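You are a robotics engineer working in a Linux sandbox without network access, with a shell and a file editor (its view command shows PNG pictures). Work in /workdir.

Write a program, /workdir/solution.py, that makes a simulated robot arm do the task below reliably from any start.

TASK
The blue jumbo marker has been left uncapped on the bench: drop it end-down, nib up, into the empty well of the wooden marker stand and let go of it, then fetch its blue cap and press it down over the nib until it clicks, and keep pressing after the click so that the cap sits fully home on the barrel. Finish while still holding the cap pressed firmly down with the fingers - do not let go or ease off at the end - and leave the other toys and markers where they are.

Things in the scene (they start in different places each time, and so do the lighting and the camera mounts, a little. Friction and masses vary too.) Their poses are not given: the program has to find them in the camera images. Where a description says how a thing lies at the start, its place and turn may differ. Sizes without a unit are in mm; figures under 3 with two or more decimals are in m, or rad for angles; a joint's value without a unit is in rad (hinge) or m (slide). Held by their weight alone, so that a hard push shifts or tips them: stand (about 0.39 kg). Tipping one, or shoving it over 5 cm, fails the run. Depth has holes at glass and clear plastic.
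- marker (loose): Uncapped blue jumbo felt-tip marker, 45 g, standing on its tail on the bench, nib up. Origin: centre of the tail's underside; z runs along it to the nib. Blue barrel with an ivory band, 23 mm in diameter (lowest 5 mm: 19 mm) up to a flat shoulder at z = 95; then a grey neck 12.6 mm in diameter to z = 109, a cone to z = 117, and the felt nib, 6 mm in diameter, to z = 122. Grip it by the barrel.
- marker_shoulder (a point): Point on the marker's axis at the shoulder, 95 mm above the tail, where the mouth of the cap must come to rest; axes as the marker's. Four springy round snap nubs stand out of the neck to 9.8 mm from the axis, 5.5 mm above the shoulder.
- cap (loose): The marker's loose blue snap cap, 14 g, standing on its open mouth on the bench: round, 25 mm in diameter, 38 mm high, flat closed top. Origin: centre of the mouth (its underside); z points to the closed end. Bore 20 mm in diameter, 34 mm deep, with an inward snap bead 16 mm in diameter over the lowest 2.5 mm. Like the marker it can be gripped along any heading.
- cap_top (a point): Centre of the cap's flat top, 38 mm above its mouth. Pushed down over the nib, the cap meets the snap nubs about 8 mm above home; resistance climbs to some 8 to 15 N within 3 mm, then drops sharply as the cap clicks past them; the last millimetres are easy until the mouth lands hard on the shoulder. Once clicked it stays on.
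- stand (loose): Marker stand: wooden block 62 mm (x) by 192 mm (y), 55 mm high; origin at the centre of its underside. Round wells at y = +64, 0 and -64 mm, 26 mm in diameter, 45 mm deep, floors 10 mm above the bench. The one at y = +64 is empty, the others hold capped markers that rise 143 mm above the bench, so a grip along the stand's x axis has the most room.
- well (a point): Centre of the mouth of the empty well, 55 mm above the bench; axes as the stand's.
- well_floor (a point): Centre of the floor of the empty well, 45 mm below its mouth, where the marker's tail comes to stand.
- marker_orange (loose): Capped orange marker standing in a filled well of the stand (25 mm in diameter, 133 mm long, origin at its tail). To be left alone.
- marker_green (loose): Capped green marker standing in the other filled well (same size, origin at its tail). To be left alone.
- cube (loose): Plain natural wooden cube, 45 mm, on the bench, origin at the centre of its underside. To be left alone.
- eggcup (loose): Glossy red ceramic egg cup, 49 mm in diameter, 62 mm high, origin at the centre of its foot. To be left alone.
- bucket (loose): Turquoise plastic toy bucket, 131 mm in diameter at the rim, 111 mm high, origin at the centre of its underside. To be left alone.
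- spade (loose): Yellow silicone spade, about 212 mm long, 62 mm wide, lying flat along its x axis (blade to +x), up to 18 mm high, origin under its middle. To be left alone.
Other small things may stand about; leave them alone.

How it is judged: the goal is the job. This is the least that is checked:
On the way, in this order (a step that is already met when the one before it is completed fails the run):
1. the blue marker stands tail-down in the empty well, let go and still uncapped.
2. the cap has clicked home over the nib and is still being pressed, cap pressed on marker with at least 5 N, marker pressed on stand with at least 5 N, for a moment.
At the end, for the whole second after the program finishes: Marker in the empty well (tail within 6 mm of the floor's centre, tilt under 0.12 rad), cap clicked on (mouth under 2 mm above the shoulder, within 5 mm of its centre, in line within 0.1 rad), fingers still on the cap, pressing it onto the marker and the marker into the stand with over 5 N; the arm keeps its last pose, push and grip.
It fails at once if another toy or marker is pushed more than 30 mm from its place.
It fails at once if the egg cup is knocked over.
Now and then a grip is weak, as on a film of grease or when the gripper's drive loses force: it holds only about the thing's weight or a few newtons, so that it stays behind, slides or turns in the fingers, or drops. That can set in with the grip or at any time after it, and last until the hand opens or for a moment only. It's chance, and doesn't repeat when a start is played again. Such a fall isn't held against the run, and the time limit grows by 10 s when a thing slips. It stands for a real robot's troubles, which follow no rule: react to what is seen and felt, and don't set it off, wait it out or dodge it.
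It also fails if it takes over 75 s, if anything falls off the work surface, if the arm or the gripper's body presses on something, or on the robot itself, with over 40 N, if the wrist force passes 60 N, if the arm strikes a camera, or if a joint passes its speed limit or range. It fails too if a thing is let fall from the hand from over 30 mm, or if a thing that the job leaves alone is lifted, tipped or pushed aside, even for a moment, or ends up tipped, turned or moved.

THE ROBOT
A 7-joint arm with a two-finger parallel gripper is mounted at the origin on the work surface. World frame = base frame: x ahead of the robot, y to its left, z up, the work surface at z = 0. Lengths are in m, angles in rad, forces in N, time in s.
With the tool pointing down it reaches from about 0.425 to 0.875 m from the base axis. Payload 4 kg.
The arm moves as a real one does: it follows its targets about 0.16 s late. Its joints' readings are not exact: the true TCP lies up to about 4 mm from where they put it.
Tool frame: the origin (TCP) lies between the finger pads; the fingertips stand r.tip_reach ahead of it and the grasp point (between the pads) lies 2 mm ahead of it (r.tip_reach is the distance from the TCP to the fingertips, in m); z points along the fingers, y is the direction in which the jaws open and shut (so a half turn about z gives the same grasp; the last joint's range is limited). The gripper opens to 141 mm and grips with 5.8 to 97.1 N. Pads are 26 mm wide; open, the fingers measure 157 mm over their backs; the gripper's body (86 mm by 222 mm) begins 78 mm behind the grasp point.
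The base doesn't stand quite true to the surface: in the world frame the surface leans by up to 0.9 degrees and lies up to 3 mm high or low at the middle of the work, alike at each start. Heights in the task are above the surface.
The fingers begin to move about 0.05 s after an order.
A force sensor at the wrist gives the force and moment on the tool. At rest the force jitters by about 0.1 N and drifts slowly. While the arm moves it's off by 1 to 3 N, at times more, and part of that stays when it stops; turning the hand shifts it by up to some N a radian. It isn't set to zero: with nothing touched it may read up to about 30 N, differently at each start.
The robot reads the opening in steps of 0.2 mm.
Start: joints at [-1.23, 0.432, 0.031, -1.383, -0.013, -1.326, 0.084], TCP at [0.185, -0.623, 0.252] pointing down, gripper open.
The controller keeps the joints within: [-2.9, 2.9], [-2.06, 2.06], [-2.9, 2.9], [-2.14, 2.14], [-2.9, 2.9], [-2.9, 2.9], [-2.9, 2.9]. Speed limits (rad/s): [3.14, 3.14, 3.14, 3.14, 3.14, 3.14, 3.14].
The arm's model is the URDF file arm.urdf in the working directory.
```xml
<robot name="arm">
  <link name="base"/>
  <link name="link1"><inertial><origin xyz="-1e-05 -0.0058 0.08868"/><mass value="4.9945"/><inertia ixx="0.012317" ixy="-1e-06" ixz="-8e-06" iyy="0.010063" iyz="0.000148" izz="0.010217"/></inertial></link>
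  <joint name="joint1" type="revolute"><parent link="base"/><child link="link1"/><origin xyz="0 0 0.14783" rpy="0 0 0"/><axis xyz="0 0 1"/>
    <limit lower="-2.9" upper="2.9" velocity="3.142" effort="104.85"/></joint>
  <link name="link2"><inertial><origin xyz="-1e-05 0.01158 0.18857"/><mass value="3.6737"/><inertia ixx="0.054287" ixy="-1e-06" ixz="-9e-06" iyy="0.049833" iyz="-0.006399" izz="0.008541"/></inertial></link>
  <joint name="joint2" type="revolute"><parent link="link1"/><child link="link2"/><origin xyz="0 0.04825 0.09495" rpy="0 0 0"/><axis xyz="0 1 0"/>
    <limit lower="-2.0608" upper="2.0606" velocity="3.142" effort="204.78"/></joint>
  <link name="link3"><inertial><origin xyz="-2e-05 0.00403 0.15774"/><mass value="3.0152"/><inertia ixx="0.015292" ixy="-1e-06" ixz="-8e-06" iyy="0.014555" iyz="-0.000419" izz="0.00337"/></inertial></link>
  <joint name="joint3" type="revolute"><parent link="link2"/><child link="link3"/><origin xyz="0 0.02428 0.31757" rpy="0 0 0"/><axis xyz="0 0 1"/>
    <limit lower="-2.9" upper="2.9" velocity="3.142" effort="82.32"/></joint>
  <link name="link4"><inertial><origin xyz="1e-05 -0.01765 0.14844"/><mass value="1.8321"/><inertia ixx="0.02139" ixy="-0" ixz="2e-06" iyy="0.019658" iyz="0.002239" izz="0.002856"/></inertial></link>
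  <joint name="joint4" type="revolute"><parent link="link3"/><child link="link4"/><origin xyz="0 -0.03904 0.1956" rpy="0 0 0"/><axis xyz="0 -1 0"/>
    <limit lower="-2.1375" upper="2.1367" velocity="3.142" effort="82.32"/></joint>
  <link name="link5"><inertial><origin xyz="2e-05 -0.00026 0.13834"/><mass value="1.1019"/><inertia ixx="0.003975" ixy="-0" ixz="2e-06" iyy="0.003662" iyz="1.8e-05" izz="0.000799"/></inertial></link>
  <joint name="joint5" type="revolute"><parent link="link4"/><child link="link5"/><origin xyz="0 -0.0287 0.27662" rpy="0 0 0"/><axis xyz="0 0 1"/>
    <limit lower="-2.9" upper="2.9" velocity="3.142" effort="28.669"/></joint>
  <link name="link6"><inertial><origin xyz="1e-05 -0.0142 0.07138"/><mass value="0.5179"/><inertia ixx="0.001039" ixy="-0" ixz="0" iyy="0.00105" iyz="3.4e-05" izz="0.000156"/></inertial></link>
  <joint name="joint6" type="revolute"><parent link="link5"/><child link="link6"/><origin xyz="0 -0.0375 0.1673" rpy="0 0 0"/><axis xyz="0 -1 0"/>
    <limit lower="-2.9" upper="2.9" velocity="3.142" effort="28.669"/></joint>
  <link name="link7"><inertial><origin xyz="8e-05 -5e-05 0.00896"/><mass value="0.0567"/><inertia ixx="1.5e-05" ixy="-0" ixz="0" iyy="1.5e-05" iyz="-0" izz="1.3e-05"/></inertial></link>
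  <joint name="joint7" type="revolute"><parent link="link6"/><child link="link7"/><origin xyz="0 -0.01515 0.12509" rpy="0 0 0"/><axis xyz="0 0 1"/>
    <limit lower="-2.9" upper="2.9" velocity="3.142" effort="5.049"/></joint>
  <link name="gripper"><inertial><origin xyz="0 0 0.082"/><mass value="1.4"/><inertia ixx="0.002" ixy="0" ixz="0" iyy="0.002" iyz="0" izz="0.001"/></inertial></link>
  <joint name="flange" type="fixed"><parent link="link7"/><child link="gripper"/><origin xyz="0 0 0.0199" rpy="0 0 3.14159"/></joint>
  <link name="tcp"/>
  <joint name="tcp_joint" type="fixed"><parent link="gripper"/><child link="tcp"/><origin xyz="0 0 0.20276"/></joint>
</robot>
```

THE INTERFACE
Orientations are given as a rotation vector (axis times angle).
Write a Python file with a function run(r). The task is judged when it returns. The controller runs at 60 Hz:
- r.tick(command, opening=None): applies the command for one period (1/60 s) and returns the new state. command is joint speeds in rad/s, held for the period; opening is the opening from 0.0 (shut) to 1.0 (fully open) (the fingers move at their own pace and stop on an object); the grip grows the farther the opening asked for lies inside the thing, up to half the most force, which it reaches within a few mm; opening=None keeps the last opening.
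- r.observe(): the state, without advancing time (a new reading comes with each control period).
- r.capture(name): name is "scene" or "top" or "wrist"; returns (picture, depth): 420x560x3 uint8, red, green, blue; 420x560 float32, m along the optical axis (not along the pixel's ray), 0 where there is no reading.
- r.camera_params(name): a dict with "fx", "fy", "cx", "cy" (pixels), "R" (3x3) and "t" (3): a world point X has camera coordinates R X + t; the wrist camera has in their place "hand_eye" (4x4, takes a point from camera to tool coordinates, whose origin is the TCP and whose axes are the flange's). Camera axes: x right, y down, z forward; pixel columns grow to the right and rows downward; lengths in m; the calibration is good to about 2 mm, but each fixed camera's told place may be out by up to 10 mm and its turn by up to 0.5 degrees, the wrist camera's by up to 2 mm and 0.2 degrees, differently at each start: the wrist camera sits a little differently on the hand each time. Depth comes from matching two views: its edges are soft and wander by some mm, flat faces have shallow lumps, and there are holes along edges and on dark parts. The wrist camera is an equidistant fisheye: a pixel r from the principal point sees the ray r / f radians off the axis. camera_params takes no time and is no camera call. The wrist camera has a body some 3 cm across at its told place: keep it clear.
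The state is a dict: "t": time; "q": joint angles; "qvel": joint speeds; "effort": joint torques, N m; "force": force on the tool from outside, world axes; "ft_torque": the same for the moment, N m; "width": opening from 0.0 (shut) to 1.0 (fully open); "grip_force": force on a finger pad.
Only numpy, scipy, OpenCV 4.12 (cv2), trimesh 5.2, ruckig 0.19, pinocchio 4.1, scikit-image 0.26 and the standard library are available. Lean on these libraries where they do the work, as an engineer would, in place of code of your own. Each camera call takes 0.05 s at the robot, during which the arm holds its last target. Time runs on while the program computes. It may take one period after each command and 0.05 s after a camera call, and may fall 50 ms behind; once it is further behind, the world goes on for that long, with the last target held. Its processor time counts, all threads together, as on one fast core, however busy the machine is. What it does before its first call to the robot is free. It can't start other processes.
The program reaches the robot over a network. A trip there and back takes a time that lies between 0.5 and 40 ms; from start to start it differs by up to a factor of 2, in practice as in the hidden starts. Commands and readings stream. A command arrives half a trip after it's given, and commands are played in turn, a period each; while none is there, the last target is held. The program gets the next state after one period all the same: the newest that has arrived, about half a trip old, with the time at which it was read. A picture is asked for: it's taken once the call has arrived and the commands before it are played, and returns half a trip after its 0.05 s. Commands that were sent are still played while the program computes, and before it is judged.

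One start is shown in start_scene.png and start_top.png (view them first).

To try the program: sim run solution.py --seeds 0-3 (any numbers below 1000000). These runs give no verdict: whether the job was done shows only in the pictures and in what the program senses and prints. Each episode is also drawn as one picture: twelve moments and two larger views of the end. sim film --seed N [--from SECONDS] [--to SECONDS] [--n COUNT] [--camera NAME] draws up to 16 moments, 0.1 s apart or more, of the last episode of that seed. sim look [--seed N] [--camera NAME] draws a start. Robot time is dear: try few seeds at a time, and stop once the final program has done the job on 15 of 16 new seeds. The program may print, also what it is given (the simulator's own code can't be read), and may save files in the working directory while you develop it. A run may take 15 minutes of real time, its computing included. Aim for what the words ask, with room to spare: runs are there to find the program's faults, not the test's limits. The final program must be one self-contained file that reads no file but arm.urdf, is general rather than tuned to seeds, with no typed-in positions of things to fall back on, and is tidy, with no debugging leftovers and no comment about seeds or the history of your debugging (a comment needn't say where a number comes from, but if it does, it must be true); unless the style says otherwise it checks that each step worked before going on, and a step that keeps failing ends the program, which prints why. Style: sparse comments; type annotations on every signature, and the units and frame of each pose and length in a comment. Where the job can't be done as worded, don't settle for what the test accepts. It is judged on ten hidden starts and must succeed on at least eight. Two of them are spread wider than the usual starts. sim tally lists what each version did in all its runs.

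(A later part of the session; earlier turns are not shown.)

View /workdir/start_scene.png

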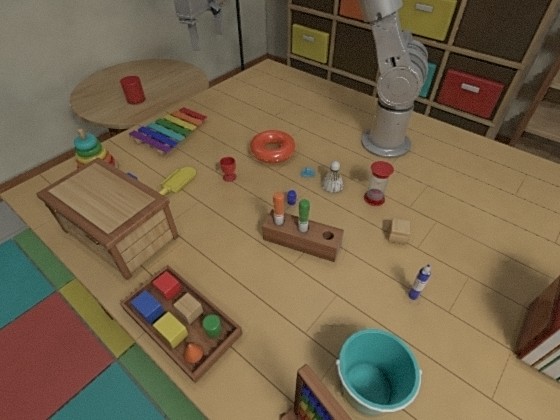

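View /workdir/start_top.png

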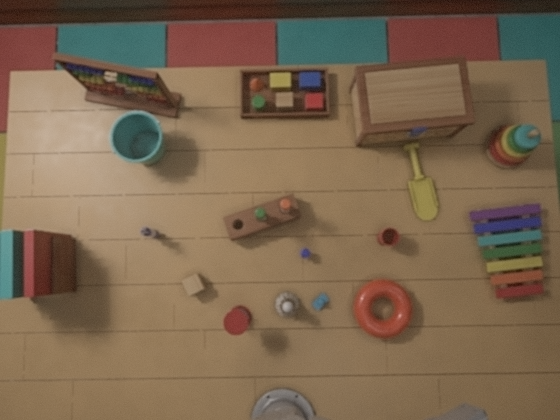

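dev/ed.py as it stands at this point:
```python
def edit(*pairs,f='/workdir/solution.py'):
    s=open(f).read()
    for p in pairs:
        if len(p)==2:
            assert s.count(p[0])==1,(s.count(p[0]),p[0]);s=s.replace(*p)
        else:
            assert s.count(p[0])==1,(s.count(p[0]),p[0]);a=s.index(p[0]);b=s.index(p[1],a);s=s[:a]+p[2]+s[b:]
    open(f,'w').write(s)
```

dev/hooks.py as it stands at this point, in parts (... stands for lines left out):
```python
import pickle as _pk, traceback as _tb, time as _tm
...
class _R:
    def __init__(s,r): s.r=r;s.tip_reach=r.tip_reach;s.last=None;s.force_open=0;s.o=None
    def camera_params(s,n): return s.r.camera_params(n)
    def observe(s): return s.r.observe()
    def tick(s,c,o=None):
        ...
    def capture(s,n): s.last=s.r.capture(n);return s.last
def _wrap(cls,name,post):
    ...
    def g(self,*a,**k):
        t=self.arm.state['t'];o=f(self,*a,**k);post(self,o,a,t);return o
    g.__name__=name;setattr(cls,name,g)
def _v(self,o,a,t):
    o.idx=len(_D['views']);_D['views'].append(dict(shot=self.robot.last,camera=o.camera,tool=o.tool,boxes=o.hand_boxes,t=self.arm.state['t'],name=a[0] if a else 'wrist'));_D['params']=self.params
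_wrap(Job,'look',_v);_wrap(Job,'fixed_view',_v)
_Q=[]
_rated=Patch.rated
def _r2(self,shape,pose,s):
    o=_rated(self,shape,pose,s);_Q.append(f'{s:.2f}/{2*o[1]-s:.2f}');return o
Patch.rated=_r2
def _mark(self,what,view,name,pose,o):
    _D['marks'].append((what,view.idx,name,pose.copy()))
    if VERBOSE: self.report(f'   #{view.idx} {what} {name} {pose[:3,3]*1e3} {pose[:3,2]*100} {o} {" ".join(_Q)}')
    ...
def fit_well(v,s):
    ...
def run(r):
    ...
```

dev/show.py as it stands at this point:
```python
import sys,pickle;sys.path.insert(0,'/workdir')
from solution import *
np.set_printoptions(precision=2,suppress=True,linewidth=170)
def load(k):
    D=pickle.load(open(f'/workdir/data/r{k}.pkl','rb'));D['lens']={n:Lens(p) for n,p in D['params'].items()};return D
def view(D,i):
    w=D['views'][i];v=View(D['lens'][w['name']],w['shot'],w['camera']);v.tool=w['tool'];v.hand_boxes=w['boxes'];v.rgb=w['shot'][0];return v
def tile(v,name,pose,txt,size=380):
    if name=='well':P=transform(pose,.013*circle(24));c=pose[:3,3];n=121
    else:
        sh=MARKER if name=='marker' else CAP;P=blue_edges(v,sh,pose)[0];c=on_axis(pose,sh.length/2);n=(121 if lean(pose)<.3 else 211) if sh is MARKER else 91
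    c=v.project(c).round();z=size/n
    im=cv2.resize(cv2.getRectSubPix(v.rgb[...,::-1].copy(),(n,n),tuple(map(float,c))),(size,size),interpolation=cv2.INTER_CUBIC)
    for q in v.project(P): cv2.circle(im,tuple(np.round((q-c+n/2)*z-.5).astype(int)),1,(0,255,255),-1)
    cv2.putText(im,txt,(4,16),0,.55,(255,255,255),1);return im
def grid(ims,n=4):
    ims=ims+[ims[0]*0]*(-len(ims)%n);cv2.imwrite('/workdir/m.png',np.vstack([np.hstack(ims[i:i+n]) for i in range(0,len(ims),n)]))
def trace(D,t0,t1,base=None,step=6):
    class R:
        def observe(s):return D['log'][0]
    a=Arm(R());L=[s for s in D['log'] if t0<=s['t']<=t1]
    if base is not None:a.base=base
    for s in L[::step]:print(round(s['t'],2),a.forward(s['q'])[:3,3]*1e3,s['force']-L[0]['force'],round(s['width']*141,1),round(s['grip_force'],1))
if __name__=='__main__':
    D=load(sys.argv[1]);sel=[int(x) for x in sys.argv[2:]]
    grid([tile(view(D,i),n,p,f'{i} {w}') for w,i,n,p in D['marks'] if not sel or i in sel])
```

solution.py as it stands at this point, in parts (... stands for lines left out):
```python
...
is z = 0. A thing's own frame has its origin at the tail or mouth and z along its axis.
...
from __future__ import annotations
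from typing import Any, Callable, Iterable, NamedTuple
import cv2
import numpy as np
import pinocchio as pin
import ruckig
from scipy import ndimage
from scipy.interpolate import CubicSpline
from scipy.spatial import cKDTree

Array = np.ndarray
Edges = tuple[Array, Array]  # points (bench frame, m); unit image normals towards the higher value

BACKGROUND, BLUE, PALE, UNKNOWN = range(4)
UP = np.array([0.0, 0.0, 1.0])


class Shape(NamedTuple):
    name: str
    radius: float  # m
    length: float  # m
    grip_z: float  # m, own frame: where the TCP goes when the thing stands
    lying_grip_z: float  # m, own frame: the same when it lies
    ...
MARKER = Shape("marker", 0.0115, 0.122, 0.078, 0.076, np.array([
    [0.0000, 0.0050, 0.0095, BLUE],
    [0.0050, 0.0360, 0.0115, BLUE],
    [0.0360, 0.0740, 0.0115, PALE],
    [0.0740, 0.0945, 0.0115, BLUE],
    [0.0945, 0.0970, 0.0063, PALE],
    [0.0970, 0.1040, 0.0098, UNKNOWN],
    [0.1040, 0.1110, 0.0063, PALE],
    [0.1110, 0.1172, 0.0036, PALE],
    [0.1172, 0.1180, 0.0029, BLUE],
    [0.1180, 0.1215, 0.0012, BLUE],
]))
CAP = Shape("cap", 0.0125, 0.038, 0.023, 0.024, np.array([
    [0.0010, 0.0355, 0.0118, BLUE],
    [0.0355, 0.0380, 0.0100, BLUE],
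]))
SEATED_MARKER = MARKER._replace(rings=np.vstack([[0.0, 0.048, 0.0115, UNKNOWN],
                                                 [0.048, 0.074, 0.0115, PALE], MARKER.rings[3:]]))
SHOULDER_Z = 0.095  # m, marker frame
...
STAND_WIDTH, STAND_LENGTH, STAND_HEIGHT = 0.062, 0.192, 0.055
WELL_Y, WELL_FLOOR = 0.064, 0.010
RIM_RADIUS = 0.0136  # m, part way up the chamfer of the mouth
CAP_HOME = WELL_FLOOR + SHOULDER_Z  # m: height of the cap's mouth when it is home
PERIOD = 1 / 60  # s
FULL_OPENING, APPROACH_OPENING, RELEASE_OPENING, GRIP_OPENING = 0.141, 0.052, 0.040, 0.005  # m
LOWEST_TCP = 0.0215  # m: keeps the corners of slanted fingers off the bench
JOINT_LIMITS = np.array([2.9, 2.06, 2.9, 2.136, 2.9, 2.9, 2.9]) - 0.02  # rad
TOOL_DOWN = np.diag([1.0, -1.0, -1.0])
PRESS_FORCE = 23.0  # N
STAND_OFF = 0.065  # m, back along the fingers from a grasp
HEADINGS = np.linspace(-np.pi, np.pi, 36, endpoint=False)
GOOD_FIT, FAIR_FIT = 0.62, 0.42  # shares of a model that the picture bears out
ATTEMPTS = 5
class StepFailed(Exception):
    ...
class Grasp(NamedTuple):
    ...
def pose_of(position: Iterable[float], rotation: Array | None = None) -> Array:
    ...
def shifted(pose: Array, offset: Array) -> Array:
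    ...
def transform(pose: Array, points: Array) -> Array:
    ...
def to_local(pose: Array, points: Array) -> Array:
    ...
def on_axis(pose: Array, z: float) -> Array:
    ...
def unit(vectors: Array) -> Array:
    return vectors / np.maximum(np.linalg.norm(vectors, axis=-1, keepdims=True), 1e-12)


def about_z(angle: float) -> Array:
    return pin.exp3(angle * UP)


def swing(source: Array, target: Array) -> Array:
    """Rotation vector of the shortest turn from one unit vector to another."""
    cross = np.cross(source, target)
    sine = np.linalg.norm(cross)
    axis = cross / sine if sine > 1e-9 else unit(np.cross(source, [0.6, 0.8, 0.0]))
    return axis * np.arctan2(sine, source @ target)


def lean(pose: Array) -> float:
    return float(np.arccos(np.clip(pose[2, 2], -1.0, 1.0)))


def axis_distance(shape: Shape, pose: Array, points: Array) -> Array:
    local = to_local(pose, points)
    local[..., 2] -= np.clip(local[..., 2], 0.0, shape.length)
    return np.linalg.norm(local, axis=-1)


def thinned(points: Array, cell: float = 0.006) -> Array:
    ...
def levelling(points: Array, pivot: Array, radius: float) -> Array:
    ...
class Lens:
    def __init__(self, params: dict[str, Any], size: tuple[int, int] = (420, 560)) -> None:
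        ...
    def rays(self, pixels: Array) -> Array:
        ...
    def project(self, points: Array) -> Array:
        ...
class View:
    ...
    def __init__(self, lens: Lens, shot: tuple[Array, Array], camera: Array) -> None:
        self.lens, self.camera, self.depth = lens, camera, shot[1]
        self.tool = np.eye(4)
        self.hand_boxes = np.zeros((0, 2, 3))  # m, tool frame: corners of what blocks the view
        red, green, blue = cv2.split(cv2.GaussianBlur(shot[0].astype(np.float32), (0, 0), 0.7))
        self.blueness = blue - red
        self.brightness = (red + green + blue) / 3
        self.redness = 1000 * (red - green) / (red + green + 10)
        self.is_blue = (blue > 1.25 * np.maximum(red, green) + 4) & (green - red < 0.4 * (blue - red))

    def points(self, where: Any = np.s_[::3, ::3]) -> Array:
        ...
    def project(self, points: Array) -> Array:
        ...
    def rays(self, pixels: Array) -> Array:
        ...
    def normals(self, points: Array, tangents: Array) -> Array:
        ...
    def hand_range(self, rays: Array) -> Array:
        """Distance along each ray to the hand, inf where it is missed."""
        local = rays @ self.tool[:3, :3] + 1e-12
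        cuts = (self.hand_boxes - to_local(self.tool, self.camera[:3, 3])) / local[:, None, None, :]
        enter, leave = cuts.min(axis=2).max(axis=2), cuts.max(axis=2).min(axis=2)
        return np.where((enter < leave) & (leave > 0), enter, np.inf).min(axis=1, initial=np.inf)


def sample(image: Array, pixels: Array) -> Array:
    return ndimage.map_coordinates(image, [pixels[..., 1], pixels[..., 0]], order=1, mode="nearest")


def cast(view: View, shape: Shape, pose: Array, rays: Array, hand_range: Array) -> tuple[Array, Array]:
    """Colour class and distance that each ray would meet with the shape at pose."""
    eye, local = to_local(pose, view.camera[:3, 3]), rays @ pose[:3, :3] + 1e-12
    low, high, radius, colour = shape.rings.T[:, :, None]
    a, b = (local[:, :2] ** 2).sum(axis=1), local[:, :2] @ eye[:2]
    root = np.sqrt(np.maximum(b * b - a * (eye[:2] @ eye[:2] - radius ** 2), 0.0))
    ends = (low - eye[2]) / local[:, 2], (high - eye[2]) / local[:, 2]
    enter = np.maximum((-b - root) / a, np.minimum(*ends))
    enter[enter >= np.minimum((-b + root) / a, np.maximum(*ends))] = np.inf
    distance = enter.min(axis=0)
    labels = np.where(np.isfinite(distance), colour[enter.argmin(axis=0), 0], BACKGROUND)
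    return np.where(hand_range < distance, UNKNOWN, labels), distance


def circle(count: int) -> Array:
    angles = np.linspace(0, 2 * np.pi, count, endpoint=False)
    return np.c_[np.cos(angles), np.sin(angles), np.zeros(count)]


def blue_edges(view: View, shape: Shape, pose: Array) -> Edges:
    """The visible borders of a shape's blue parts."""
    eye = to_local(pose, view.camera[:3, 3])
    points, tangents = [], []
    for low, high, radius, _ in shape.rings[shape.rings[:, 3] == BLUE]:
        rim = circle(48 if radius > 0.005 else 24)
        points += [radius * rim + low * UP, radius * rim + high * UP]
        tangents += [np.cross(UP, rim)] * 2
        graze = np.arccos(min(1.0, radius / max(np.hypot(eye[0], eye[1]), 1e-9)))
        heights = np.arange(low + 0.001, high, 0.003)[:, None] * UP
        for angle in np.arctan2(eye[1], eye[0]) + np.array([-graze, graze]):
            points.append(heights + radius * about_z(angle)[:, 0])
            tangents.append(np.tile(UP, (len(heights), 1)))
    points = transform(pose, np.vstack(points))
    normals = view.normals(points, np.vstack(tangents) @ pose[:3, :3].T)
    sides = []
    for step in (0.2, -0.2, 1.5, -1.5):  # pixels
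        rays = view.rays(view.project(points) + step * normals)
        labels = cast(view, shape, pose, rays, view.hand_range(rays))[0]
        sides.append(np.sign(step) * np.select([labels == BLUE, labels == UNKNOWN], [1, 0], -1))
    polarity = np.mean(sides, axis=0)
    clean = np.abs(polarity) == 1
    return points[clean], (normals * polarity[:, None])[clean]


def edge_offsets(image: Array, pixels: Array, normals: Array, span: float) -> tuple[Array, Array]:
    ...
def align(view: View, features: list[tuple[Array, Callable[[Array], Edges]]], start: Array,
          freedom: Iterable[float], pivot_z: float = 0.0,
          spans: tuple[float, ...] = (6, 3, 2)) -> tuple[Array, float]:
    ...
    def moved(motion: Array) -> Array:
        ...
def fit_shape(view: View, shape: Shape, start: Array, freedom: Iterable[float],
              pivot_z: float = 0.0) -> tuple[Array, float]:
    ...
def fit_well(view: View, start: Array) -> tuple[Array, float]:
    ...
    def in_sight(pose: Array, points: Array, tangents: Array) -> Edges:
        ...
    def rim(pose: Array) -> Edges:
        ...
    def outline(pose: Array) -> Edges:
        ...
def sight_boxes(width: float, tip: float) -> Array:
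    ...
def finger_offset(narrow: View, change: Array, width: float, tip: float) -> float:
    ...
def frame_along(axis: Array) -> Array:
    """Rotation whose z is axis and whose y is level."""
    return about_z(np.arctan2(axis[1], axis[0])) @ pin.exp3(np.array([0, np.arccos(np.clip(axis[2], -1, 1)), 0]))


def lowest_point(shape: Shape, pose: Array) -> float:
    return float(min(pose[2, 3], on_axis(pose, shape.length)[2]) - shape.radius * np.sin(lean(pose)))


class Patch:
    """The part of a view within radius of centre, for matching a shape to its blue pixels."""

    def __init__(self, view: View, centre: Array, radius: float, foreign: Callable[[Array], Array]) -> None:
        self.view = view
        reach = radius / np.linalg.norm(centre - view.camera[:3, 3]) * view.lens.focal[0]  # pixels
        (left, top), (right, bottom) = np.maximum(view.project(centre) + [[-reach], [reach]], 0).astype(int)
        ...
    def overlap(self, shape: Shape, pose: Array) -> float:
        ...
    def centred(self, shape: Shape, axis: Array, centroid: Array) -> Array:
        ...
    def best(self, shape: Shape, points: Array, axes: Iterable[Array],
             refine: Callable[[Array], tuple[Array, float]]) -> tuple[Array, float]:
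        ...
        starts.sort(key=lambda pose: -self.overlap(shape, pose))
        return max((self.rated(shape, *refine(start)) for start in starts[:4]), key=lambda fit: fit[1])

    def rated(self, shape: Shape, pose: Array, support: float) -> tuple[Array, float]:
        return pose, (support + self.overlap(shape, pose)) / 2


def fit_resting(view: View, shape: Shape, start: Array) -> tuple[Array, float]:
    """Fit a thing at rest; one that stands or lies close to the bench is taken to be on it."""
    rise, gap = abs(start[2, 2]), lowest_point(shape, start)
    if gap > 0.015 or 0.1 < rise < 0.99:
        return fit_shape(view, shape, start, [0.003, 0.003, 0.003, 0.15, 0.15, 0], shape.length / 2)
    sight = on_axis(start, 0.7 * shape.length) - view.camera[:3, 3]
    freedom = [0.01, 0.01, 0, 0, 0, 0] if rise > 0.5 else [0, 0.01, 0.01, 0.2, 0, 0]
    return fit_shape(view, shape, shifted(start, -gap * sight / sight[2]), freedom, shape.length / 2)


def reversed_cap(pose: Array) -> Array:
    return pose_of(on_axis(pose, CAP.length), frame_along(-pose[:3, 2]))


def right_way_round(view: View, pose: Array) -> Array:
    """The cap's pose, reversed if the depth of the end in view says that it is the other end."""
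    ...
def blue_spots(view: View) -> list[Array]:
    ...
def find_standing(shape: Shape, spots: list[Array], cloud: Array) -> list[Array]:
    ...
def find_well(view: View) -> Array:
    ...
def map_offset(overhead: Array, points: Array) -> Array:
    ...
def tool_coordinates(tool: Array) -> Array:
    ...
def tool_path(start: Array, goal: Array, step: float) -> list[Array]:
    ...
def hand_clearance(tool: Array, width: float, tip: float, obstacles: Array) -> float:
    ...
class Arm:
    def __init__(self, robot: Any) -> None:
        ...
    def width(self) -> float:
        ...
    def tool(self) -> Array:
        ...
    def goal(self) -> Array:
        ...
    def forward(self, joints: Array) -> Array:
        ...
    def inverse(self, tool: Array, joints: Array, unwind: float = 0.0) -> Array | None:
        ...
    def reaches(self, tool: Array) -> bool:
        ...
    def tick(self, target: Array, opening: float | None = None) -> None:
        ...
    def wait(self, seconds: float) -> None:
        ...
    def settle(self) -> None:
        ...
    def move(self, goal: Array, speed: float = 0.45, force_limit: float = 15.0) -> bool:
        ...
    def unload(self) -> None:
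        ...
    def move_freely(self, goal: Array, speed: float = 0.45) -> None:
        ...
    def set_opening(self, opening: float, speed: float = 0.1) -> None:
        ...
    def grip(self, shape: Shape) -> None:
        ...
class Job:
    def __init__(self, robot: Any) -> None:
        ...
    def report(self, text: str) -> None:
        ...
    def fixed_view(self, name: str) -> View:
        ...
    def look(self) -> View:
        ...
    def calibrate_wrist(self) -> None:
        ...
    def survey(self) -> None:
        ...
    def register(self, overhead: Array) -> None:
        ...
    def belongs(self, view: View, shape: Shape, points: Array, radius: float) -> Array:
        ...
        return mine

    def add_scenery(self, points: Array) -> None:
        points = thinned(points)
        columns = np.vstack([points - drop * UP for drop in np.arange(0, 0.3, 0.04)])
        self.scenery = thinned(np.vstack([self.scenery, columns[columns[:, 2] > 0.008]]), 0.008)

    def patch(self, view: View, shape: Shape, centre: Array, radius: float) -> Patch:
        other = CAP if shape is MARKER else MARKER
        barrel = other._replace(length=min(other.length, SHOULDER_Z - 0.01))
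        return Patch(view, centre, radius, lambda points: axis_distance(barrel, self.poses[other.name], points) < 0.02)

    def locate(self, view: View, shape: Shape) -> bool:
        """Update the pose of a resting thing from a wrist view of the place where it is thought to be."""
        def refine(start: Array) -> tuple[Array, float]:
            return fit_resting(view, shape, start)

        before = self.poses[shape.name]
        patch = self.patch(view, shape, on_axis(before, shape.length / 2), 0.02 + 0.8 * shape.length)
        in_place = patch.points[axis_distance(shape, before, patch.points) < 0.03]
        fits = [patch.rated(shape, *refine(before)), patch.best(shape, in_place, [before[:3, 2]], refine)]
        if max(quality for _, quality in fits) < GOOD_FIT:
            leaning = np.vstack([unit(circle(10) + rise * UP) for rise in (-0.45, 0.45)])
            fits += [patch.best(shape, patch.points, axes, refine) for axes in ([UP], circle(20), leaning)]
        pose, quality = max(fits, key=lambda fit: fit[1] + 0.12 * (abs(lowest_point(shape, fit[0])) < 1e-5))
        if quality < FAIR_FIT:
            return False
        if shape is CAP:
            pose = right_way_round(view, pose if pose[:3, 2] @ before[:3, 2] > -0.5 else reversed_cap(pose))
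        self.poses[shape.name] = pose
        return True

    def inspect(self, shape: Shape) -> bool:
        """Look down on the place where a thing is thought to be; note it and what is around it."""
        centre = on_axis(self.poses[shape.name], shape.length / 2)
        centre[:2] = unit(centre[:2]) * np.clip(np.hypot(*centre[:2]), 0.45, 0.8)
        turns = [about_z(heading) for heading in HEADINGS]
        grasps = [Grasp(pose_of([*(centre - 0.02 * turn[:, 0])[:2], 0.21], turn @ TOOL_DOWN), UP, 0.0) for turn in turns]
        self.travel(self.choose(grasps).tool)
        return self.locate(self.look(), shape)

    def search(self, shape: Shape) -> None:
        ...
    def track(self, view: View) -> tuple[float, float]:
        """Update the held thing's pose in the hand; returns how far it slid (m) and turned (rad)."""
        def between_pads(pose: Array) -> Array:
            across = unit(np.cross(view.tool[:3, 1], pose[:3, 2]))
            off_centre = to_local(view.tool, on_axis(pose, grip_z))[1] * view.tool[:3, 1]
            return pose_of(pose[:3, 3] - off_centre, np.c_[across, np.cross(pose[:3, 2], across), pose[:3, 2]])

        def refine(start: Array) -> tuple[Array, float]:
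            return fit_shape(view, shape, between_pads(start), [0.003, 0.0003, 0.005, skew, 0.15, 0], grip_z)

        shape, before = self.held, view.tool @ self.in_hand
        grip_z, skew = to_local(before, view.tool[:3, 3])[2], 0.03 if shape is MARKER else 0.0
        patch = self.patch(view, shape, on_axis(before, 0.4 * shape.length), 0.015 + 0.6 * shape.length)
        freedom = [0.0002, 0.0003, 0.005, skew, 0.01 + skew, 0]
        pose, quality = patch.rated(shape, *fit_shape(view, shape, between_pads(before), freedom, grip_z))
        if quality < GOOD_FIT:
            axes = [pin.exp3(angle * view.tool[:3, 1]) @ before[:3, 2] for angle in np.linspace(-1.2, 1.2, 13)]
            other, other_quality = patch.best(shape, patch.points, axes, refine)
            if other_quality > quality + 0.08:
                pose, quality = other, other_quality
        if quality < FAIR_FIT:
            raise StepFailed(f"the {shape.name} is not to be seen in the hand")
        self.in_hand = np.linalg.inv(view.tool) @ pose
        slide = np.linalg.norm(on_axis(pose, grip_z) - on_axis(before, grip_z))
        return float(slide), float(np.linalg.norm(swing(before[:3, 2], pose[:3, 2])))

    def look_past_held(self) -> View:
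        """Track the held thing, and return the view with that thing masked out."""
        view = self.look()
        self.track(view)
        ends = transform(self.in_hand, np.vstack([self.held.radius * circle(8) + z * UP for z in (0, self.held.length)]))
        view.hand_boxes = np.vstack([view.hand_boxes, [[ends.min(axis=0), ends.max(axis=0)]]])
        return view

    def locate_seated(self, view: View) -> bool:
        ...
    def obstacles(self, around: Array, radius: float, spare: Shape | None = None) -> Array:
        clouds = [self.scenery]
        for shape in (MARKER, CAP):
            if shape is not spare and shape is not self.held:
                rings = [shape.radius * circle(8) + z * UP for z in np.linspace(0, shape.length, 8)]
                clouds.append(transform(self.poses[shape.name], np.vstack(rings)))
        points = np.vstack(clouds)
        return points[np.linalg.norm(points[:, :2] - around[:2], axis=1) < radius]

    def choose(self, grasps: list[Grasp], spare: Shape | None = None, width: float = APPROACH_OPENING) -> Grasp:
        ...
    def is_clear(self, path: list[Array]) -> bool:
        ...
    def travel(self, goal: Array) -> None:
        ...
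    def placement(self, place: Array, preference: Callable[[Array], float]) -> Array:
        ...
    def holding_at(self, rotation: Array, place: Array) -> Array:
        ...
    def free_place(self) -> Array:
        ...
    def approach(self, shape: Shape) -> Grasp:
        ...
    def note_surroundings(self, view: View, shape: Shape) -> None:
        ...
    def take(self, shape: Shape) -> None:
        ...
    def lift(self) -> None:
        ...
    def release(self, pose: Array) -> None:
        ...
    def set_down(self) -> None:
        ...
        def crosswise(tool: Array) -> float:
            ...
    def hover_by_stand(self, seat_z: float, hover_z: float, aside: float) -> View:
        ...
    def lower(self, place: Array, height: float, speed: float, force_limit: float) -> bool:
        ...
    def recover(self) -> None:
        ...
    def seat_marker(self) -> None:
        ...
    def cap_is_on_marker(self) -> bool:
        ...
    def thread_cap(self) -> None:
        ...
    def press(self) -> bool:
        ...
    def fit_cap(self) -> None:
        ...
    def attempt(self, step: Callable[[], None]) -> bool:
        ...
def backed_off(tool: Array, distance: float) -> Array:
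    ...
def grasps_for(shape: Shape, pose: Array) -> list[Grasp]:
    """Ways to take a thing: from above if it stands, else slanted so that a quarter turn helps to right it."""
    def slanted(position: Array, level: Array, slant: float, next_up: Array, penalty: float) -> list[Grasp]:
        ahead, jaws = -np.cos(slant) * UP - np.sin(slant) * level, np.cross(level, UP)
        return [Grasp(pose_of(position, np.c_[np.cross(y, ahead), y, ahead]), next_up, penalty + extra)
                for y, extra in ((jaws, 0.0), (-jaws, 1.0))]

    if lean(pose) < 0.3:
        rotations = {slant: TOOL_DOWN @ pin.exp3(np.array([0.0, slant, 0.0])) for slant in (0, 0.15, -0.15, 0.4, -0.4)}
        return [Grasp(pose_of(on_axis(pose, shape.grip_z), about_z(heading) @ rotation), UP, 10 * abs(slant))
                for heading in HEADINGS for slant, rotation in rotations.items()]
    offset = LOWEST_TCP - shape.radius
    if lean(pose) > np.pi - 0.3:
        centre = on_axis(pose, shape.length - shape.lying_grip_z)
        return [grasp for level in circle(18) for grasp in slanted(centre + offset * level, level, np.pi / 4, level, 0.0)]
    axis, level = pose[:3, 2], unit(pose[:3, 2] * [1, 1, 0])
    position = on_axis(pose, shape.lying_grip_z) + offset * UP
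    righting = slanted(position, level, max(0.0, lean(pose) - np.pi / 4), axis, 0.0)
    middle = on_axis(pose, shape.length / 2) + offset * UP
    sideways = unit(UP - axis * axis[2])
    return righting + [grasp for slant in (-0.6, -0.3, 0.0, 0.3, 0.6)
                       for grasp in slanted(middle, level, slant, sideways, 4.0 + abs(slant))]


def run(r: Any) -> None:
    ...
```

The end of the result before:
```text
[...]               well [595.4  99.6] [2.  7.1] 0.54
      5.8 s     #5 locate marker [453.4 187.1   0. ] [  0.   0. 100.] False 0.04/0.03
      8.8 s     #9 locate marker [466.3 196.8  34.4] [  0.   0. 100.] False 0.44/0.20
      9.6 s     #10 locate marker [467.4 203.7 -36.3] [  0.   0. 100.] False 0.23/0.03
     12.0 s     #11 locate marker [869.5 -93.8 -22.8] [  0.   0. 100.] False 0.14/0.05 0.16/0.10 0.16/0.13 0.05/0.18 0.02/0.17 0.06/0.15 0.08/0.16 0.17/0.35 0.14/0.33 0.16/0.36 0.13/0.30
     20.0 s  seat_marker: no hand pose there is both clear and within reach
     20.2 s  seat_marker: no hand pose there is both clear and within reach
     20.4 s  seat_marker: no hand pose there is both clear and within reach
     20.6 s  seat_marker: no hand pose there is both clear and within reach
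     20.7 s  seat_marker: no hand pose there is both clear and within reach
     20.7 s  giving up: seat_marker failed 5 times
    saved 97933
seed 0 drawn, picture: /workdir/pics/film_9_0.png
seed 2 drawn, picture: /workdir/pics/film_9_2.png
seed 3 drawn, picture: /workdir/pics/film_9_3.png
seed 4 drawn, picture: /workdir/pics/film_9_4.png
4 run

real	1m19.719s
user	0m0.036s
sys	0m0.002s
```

```bash
cd /workdir; ls -la data; cat > dev/t2.py <<'E'
from show import *
ims=[]
for k,i in ((1543,5),(1543,26),(20827,5),(97933,5),(97933,9)):
    D=load(k);v=view(D,i);p=[m[3] for m in D['marks'] if m[1]==i][0]
    ims.append(tile(v,'marker',p,f'{k} {i}'))
    for g in (np.clip(v.blueness*1.5+128,0,255),v.is_blue*255,np.clip((transform(v.camera,v.lens.per_depth*v.depth[...,None])[...,2]+.02)/.15*255,0,255)*(v.depth>0)):
        v.rgb=np.dstack([g.astype(np.uint8)]*3);ims.append(tile(v,'marker',p,''))
grid(ims)
E
python dev/t2.py
```

View /workdir/m.png

```text
total 253516
drwxr-xr-x 2 agent agent     4096 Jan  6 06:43 .
drwxr-xr-x 5 agent agent     4096 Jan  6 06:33 ..
-rw-r--r-- 1 agent agent 18671868 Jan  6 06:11 p1.pkl
-rw-r--r-- 1 agent agent 51612374 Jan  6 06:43 r1543.pkl
-rw-r--r-- 1 agent agent 27178840 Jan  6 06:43 r20827.pkl
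-rw-r--r-- 1 agent agent 67108864 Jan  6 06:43 r49830.pkl
-rw-r--r-- 1 agent agent 33885401 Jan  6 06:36 r51774.pkl
-rw-r--r-- 1 agent agent 11458852 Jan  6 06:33 r62800.pkl
-rw-r--r-- 1 agent agent 36484944 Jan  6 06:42 r97933.pkl
-rw-r--r-- 1 agent agent  6587367 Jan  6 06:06 st_2861320.pkl
-rw-r--r-- 1 agent agent  6587367 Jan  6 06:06 st_692058.pkl
```

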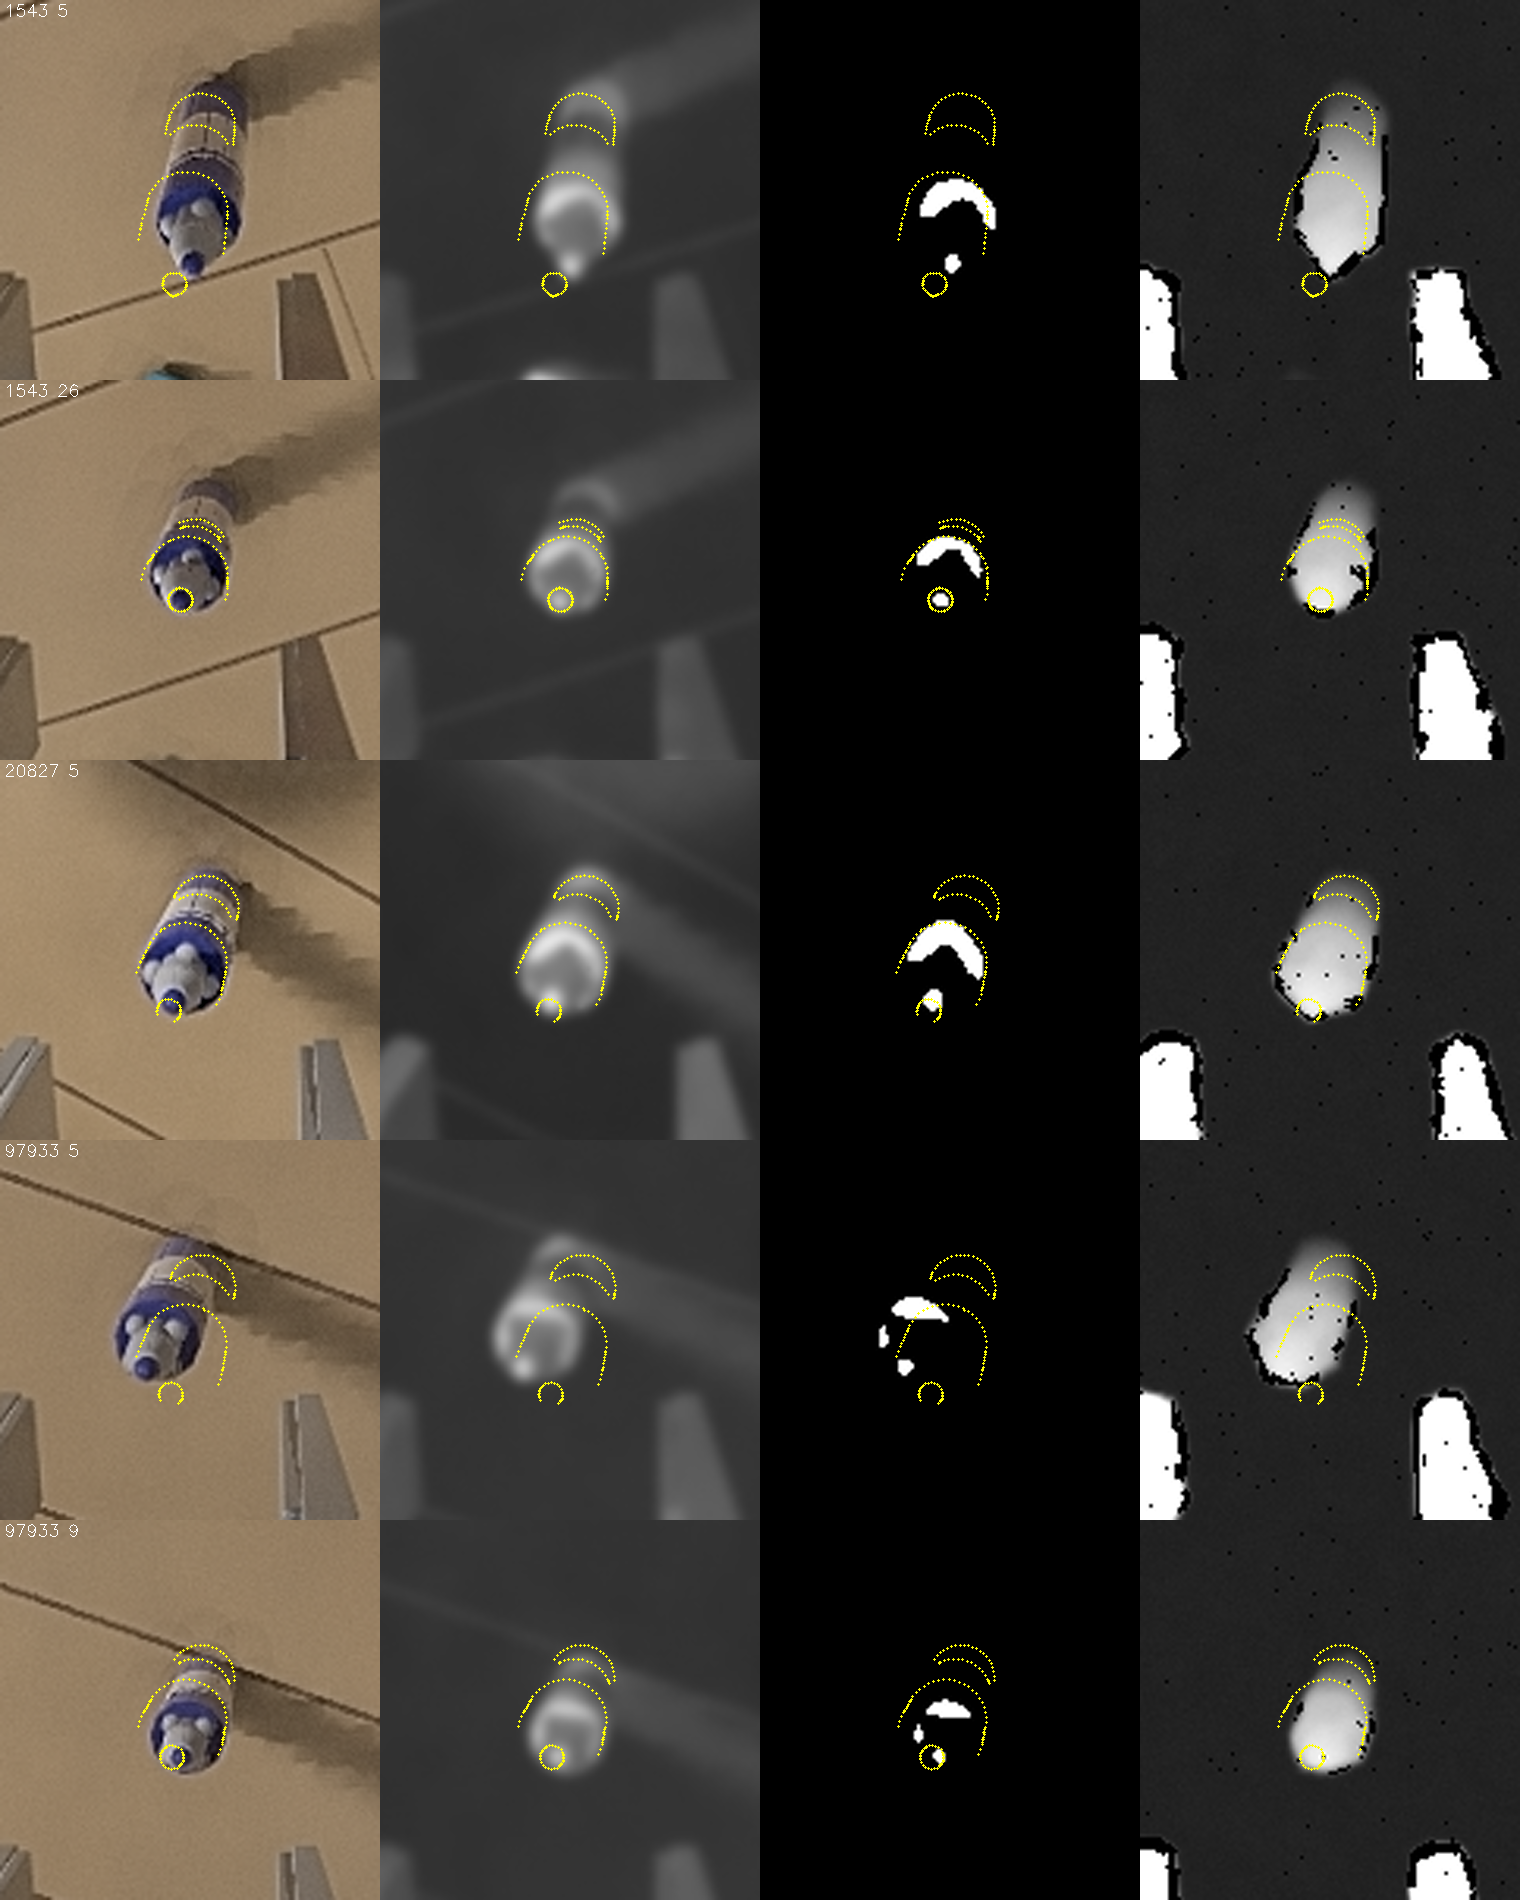

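```bash
cd /workdir; rm data/r49830.pkl; cat > dev/e2.py <<'E'
from ed import edit
edit(
('''        red, green, blue = cv2.split(cv2.GaussianBlur(shot[0].astype(np.float32), (0, 0), 0.7))
''','''        coarse = np.s_[::7, ::7]
        bench = shot[0][coarse][self.depth[coarse] > 0][np.abs(self.points(coarse)[:, 2]) < 0.025]
        gain = BENCH_COLOUR / np.maximum(np.median(bench, axis=0), 20) if len(bench) > 50 else np.ones(3)
        red, green, blue = cv2.split(cv2.GaussianBlur(shot[0] * gain.astype(np.float32), (0, 0), 0.7))
'''),
('UP = np.array([0.0, 0.0, 1.0])\n','''UP = np.array([0.0, 0.0, 1.0])
BENCH_COLOUR = np.array([155.0, 131.0, 102.0])  # RGB; pictures are balanced so that the bench looks like this
'''),
('def cast(','    eye, local','''def cast(view: View, shape: Shape, pose: Array, pixels: Array) -> tuple[Array, Array, Array]:
    """Colour class, distance (m) and cosine of incidence that pixels would show with the shape at pose."""
    rays = view.rays(pixels)
'''),
('    distance = enter.min(axis=0)','def circle','''    ring = enter.argmin(axis=0), np.arange(len(rays))
    distance = enter[ring]
    incidence = np.where(distance > np.minimum(*ends)[ring], (root / radius)[ring], np.abs(local[:, 2]))
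    labels = np.where(np.isfinite(distance), colour[ring[0], 0], BACKGROUND)
    return np.where(view.hand_range(rays) < distance, UNKNOWN, labels), distance, incidence


'''),
('''        rays = view.rays(view.project(points) + step * normals)
        labels = cast(view, shape, pose, rays, view.hand_range(rays))[0]
''','''        labels = cast(view, shape, pose, view.project(points) + step * normals)[0]
'''),
('''        local = rays @ self.tool[:3, :3] + 1e-12
''','''def sample''','''        local = self.tool[:3, :3].T @ rays.T + 1e-12
        cuts = (self.hand_boxes - to_local(self.tool, self.camera[:3, 3]))[..., None] / local
        enter, leave = cuts.min(axis=1).max(axis=1), cuts.max(axis=1).min(axis=1)
        return np.where((enter < leave) & (leave > 0), enter, np.inf).min(axis=0, initial=np.inf)


'''),
('class Patch:','def fit_resting','''class Sketch:
    """How a shape at a pose should look in a view, on a coarse grid of pixels."""

    def __init__(self, view: View, shape: Shape, pose: Array) -> None:
        self.view, self.pose, self.centre = view, pose, on_axis(pose, shape.length / 2)
        ends = view.project(transform(pose, hull(shape, 2)))
        self.stride = int(np.clip(np.ptp(ends, axis=0).max() // 45 + 1, 1, 20))  # pixels
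        self.corner = np.floor(np.clip(ends.min(axis=0), -50, 600)) - 7
        size = (np.clip(ends.max(axis=0), -50, 600) + 7 - self.corner) // self.stride + 1
        self.pixels = self.grid(size, 0)
        labels, self.distance, incidence = (
            values.reshape(self.pixels.shape[:2]) for values in cast(view, shape, pose, self.pixels.reshape(-1, 2)))
        self.solid = (labels == BLUE) | (labels == PALE)
        # At grazing angles the gloss mirrors the bench and the blue fades.
        tint = np.select([labels == BLUE, labels == PALE], [np.clip(0.35 + incidence, 0, 1), 0.3], 0.0)
        self.blueness = cv2.GaussianBlur(tint.astype(np.float32), (0, 0), 1.3 / self.stride)
        self.mask = ndimage.maximum_filter(self.solid, 2 * (6 // self.stride) + 1) & (labels != UNKNOWN)

    def grid(self, size: Array, margin: int) -> Array:
        return self.corner + self.stride * (np.dstack(np.meshgrid(*map(np.arange, size + 2 * margin))) - margin)

    def correlations(self, margin: int) -> Array:
        """Correlation with the picture for every shift of up to margin grid steps."""
        picture = sample(self.view.blueness, self.grid(np.array(self.mask.shape[::-1]), margin))
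        scores = cv2.matchTemplate(picture, self.blueness, cv2.TM_CCOEFF_NORMED, mask=self.mask.astype(np.uint8))
        weights = np.maximum(self.blueness - 0.5, 0) * self.mask
        blue = cv2.matchTemplate(picture, weights, cv2.TM_CCORR) > 5 * weights.sum()
        return np.where(blue & (np.abs(scores) <= 1), scores, 0.0)

    def range_errors(self) -> Array:
        """Measured less expected distance (m) over the shape."""
        pixels = self.pixels[self.solid]
        depth = sample(self.view.depth, pixels)
        errors = (depth / self.view.lens.rays(pixels)[:, 2] - self.distance[self.solid])[depth > 0]
        return errors if len(errors) > 10 else np.array([0.01])

    def likeness(self) -> float:
        """From 0 to 1: how well colour and depth bear the sketch out."""
        return float(max(self.correlations(0)[0, 0], 0) * (0.4 + 0.6 * np.mean(np.abs(self.range_errors()) < 0.009)))

    def matched(self, reach: float) -> Array:
        """The pose moved across the line of sight, by up to reach (m), to where the picture is most alike."""
        sight = self.centre - self.view.camera[:3, 3]
        margin = int(reach / np.linalg.norm(sight) * self.view.lens.focal[0] / self.stride) + 1
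        shift = self.stride * (np.array(cv2.minMaxLoc(self.correlations(margin))[3]) - margin)
        return shifted(self.pose, self.view.rays(self.view.project(self.centre) + shift) * np.linalg.norm(sight) - sight)

    def ranged(self) -> Array:
        """The pose moved along the line of sight to the measured depth."""
        error = np.clip(np.median(self.range_errors()), -0.06, 0.06)
        return shifted(self.pose, error * unit(self.centre - self.view.camera[:3, 3]))


def best_fit(view: View, shape: Shape, starts: Iterable[Array],
             refine: Callable[[Array], tuple[Array, float]]) -> tuple[Array, float]:
    """Refine the likeliest of starts; returns the best pose and its quality (0 to 1)."""
    likeliest = sorted(starts, key=lambda pose: -Sketch(view, shape, pose).likeness())[:2]
    return max(((pose, (support + 2 * Sketch(view, shape, pose).likeness()) / 3)
                for pose, support in map(refine, likeliest)), key=lambda fit: fit[1])


'''),
('def reversed_cap','''def locate_resting(view: View, shape: Shape, guess: Array) -> tuple[Array, float]:
    """Pose and quality of a thing at rest near guess, however it has come to lie."""
    def fit(axes: Iterable[Array], reach: float) -> tuple[Array, float]:
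        starts = []
        for axis in axes:
            pose = pose_of(on_axis(guess, shape.length / 2) - axis * shape.length / 2, frame_along(axis))
            pose = Sketch(view, shape, Sketch(view, shape, pose).matched(reach)).ranged()
            starts.append(Sketch(view, shape, pose).matched(0.006))
        return best_fit(view, shape, starts, lambda start: fit_resting(view, shape, start))

    def merit(candidate: tuple[Array, float]) -> float:
        return candidate[1] - 0.1 * (abs(lowest_point(shape, candidate[0])) > 1e-4)

    fits = [fit([guess[:3, 2]], 0.025)]
    for axes in ([UP, *circle(18)], np.vstack([unit(circle(10) + rise * UP) for rise in (-0.45, 0.45)])):
        if max(quality for _, quality in fits) < GOOD_FIT:
            fits.append(fit(axes, 0.025 + 0.3 * shape.length))
    pose, quality = max(fits, key=merit)
    if shape is CAP:
        pose = right_way_round(view, pose if pose[:3, 2] @ guess[:3, 2] > -0.5 else reversed_cap(pose))
    return pose, quality


def locate_held(view: View, shape: Shape, guess: Array) -> tuple[Array, float]:
    """Pose and quality of a thing between the pads, which may have slid or turned from guess."""
    grip_z, skew = to_local(guess, view.tool[:3, 3])[2], 0.03 if shape is MARKER else 0.0
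    across = unit(np.cross(view.tool[:3, 1], guess[:3, 2]))
    off_centre = to_local(view.tool, on_axis(guess, grip_z))[1] * view.tool[:3, 1]
    guess = pose_of(guess[:3, 3] - off_centre, np.c_[across, np.cross(guess[:3, 2], across), guess[:3, 2]])
    kept = best_fit(view, shape, [guess],
                    lambda start: fit_shape(view, shape, start, [0.0002, 0.0003, 0.005, skew, 0.01 + skew, 0], grip_z))
    if kept[1] >= GOOD_FIT:
        return kept
    starts = [shifted(guess, -slide * UP) @ pose_of(grip_z * UP, about_y(turn)) @ pose_of(-grip_z * UP)
              for slide in np.arange(-0.012, 0.03, 0.004) for turn in (0, 0.15, -0.15, 0.4, -0.4, 0.7, -0.7, 1.1, -1.1)]
    moved = best_fit(view, shape, starts,
                     lambda start: fit_shape(view, shape, start, [0.001, 0.0003, 0.004, skew, 0.1, 0], grip_z))
    return moved if moved[1] > kept[1] + 0.08 else kept


def reversed_cap'''),
('def axis_distance','''def circle(count: int) -> Array:
    angles = np.linspace(0, 2 * np.pi, count, endpoint=False)
    return np.c_[np.cos(angles), np.sin(angles), np.zeros(count)]


def hull(shape: Shape, rings: int) -> Array:
    """Points (m, own frame) on the cylinder that encloses a shape."""
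    return np.vstack([shape.radius * circle(12) + z * UP for z in np.linspace(0, shape.length, rings)])


def axis_distance'''),
('''def circle(count: int) -> Array:
    angles = np.linspace(0, 2 * np.pi, count, endpoint=False)
    return np.c_[np.cos(angles), np.sin(angles), np.zeros(count)]


def blue_edges''','def blue_edges'),
('def swing(','''def about_y(angle: float) -> Array:
    return pin.exp3(np.array([0.0, angle, 0.0]))


def swing('''),
('pin.exp3(np.array([0, np.arccos(np.clip(axis[2], -1, 1)), 0]))','about_y(np.arccos(np.clip(axis[2], -1, 1)))'),
('        rotations = {slant','    offset = LOWEST','''        position = on_axis(pose, shape.grip_z)
        return [Grasp(pose_of(position, about_z(heading) @ TOOL_DOWN @ about_y(slant)), UP, 10 * abs(slant))
                for heading in HEADINGS for slant in (0.0, 0.15, -0.15, 0.4, -0.4)]
'''),
('    def patch(','    def inspect','''    def locate(self, view: View, shape: Shape) -> bool:
        """Update the pose of a resting thing from a wrist view of the place where it is thought to be."""
        pose, quality = locate_resting(view, shape, self.poses[shape.name])
        if quality >= FAIR_FIT:
            self.poses[shape.name] = pose
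        return quality >= FAIR_FIT

'''),
('        def between_pads','        if quality < FAIR_FIT:\n            raise','''        shape, before = self.held, view.tool @ self.in_hand
        grip_z = to_local(before, view.tool[:3, 3])[2]
        pose, quality = locate_held(view, shape, before)
'''),
('np.vstack([self.held.radius * circle(8) + z * UP for z in (0, self.held.length)])','hull(self.held, 2)'),
('''                rings = [shape.radius * circle(8) + z * UP for z in np.linspace(0, shape.length, 8)]
''',''),('np.vstack(rings)','hull(shape, 8)'),
)
edit(('_rated=Patch.rated','def _mark','''_bf=best_fit
def best_fit(v,sh,st,rf):
    o=_bf(v,sh,st,rf);_Q.append(f'q{o[1]:.2f}');return o
'''),
("dict(shot=self.robot.last,","dict(shot=(self.robot.last[0],(self.robot.last[1]*1e4).clip(0,65000).astype(np.uint16)),"),
("    _pk.dump(","    _D['views']=_D['views'][:50]\n    _pk.dump("),f='dev/hooks.py')
edit(("w=D['views'][i];","w=dict(D['views'][i]);w['shot']=(w['shot'][0],w['shot'][1].astype(np.float32)*(1e-4 if w['shot'][1].dtype==np.uint16 else 1));"),f='dev/show.py')
E
python dev/e2.py; cat > dev/t3.py <<'E'
from show import *
import time
cv2.setNumThreads(1)
for k in (62800,51774,1543,20827,97933):
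    D=load(k);v=view(D,4);print(k,np.median(v.rgb[:250].reshape(-1,3),axis=0))
    for w,i,n,p in D['marks']:
        sh=MARKER if n=='marker' else CAP;v=view(D,i);t=time.process_time()
        if w=='locate':
            g=pose_of([*p[:2,3],0]) if k!=62800 else pose_of([.536,.015,0]);q,s=locate_resting(v,sh,g);o=q
        elif w=='track':
            q,s=locate_held(v,sh,v.tool@pose_of([0,0,sh.grip_z],TOOL_DOWN));o=np.linalg.inv(v.tool)@q
        else: continue
        t=time.process_time()-t;S=Sketch(v,sh,q);e=S.range_errors()
        print(' ',i,w,n,o[:3,3]*1e3,o[:3,2],f'q {s:.2f} ncc {S.correlations(0)[0,0]:.2f} dep {np.mean(abs(e)<.009):.2f} {np.median(e)*1e3:.1f}  t {t:.2f}')
E
python dev/t3.py
```

```text
62800 [144. 121.  93.]
  4 locate marker [533.86  -2.99   0.  ] [0. 0. 1.] q 0.86 ncc 0.92 dep 0.91 -0.7  t 0.02
  5 locate marker [534.85  -4.35   0.  ] [0. 0. 1.] q 0.87 ncc 0.93 dep 0.93 -0.1  t 0.02
51774 [143. 120.  92.]
  5 locate marker [534.21  -2.65   0.  ] [0. 0. 1.] q 0.86 ncc 0.92 dep 0.94 -0.1  t 0.02
  6 locate marker [534.16  -2.92   0.  ] [0. 0. 1.] q 0.86 ncc 0.92 dep 0.94 -0.1  t 0.02
  7 track marker [-0.05 -0.13 78.71] [ 0.  0. -1.] q 0.86 ncc 0.91 dep 0.96 -1.8  t 0.01
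  8 track marker [ 0.   -0.42 79.01] [-0.  0. -1.] q 0.83 ncc 0.87 dep 0.97 -1.8  t 0.01
  9 track marker [ 0.21 -0.25 78.76] [-0.  0. -1.] q 0.77 ncc 0.83 dep 0.98 -2.0  t 0.01
  11 locate cap [476.4  -41.03   0.  ] [0. 0. 1.] q 0.94 ncc 0.98 dep 0.99 0.3  t 0.02
  12 locate cap [476.42 -40.88   0.  ] [0. 0. 1.] q 0.90 ncc 0.97 dep 0.98 0.4  t 0.02
  13 track cap [-0.09  0.06 18.67] [ 0.  0. -1.] q 0.78 ncc 0.92 dep 0.95 4.8  t 0.01
  14 locate cap [476.67 -40.95   0.  ] [0. 0. 1.] q 0.92 ncc 0.99 dep 0.98 0.2  t 0.02
  15 locate cap [476.71 -40.8    0.  ] [0. 0. 1.] q 0.91 ncc 0.97 dep 0.98 0.2  t 0.02
  16 track cap [-0.08  0.08 19.65] [ 0. -0. -1.] q 0.81 ncc 0.93 dep 0.93 3.9  t 0.01
  17 track cap [-0.07  0.06 19.75] [ 0. -0. -1.] q 0.79 ncc 0.89 dep 0.94 3.7  t 0.01
  18 track cap [-1.62  0.04 19.22] [ 0.07  0.   -1.  ] q 0.68 ncc 0.76 dep 0.97 3.9  t 0.20
1543 [144. 122.  93.]
  5 locate marker [ 408.79 -171.03    0.  ] [0. 0. 1.] q 0.87 ncc 0.92 dep 0.89 0.9  t 0.02
  9 locate marker [ 407.32 -170.09    0.  ] [0. 0. 1.] q 0.72 ncc 0.90 dep 0.74 0.2  t 0.02
  10 locate marker [ 407.48 -170.19    0.  ] [0. 0. 1.] q 0.77 ncc 0.90 dep 0.87 -0.0  t 0.02
  17 locate marker [ 485.16 -595.83   11.5 ] [-0.11  0.99  0.  ] q 0.47 ncc 0.69 dep 0.72 -7.0  t 0.38
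  21 locate marker [ 408.81 -171.34    0.  ] [0. 0. 1.] q 0.86 ncc 0.93 dep 0.85 1.4  t 0.02
  25 locate marker [ 407.47 -170.      0.  ] [0. 0. 1.] q 0.74 ncc 0.90 dep 0.81 0.0  t 0.02
  26 locate marker [ 407.97 -170.25    0.  ] [0. 0. 1.] q 0.80 ncc 0.89 dep 0.91 -0.4  t 0.02
20827 [144. 122.  95.]
  5 locate marker [556.14 259.87   0.  ] [0. 0. 1.] q 0.83 ncc 0.92 dep 0.91 -0.1  t 0.02
  6 track marker [ 1.35  0.42 82.97] [-0.02 -0.01 -1.  ] q 0.79 ncc 0.90 dep 0.72 -7.8  t 0.01
  7 locate marker [557.9  261.14   0.  ] [0. 0. 1.] q 0.83 ncc 0.93 dep 0.91 -1.4  t 0.02
  8 track marker [ 0.21 -0.62 78.65] [-0.    0.01 -1.  ] q 0.86 ncc 0.90 dep 0.99 -2.6  t 0.01
  9 track marker [ 0.19 -0.7  78.85] [-0.    0.01 -1.  ] q 0.87 ncc 0.90 dep 0.97 -2.5  t 0.01
  10 track marker [ 0.38 -0.91 79.05] [-0.    0.01 -1.  ] q 0.83 ncc 0.87 dep 0.97 -2.5  t 0.01
  12 locate cap [480.72 -18.4    0.  ] [0. 0. 1.] q 0.93 ncc 0.98 dep 0.99 -0.1  t 0.02
  13 track cap [ 0.17  0.03 23.28] [-0.01  0.   -1.  ] q 0.94 ncc 0.94 dep 0.99 -1.0  t 0.01
  14 track cap [ 0.24  0.1  23.53] [-0.01  0.   -1.  ] q 0.95 ncc 0.94 dep 0.97 -1.1  t 0.01
97933 [139. 117.  90.]
  5 locate marker [457.24 195.18   0.  ] [0. 0. 1.] q 0.79 ncc 0.90 dep 0.91 -1.5  t 0.02
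  9 locate marker [457.   195.08   0.  ] [0. 0. 1.] q 0.81 ncc 0.92 dep 0.88 -1.6  t 0.02
  10 locate marker [457.16 194.98   0.  ] [0. 0. 1.] q 0.80 ncc 0.91 dep 0.86 -2.1  t 0.02
  11 locate marker [ 869.8 -107.3   32.9] [ 0.92  0.01 -0.4 ] q 0.40 ncc 0.48 dep 0.57 -0.0  t 0.34
```

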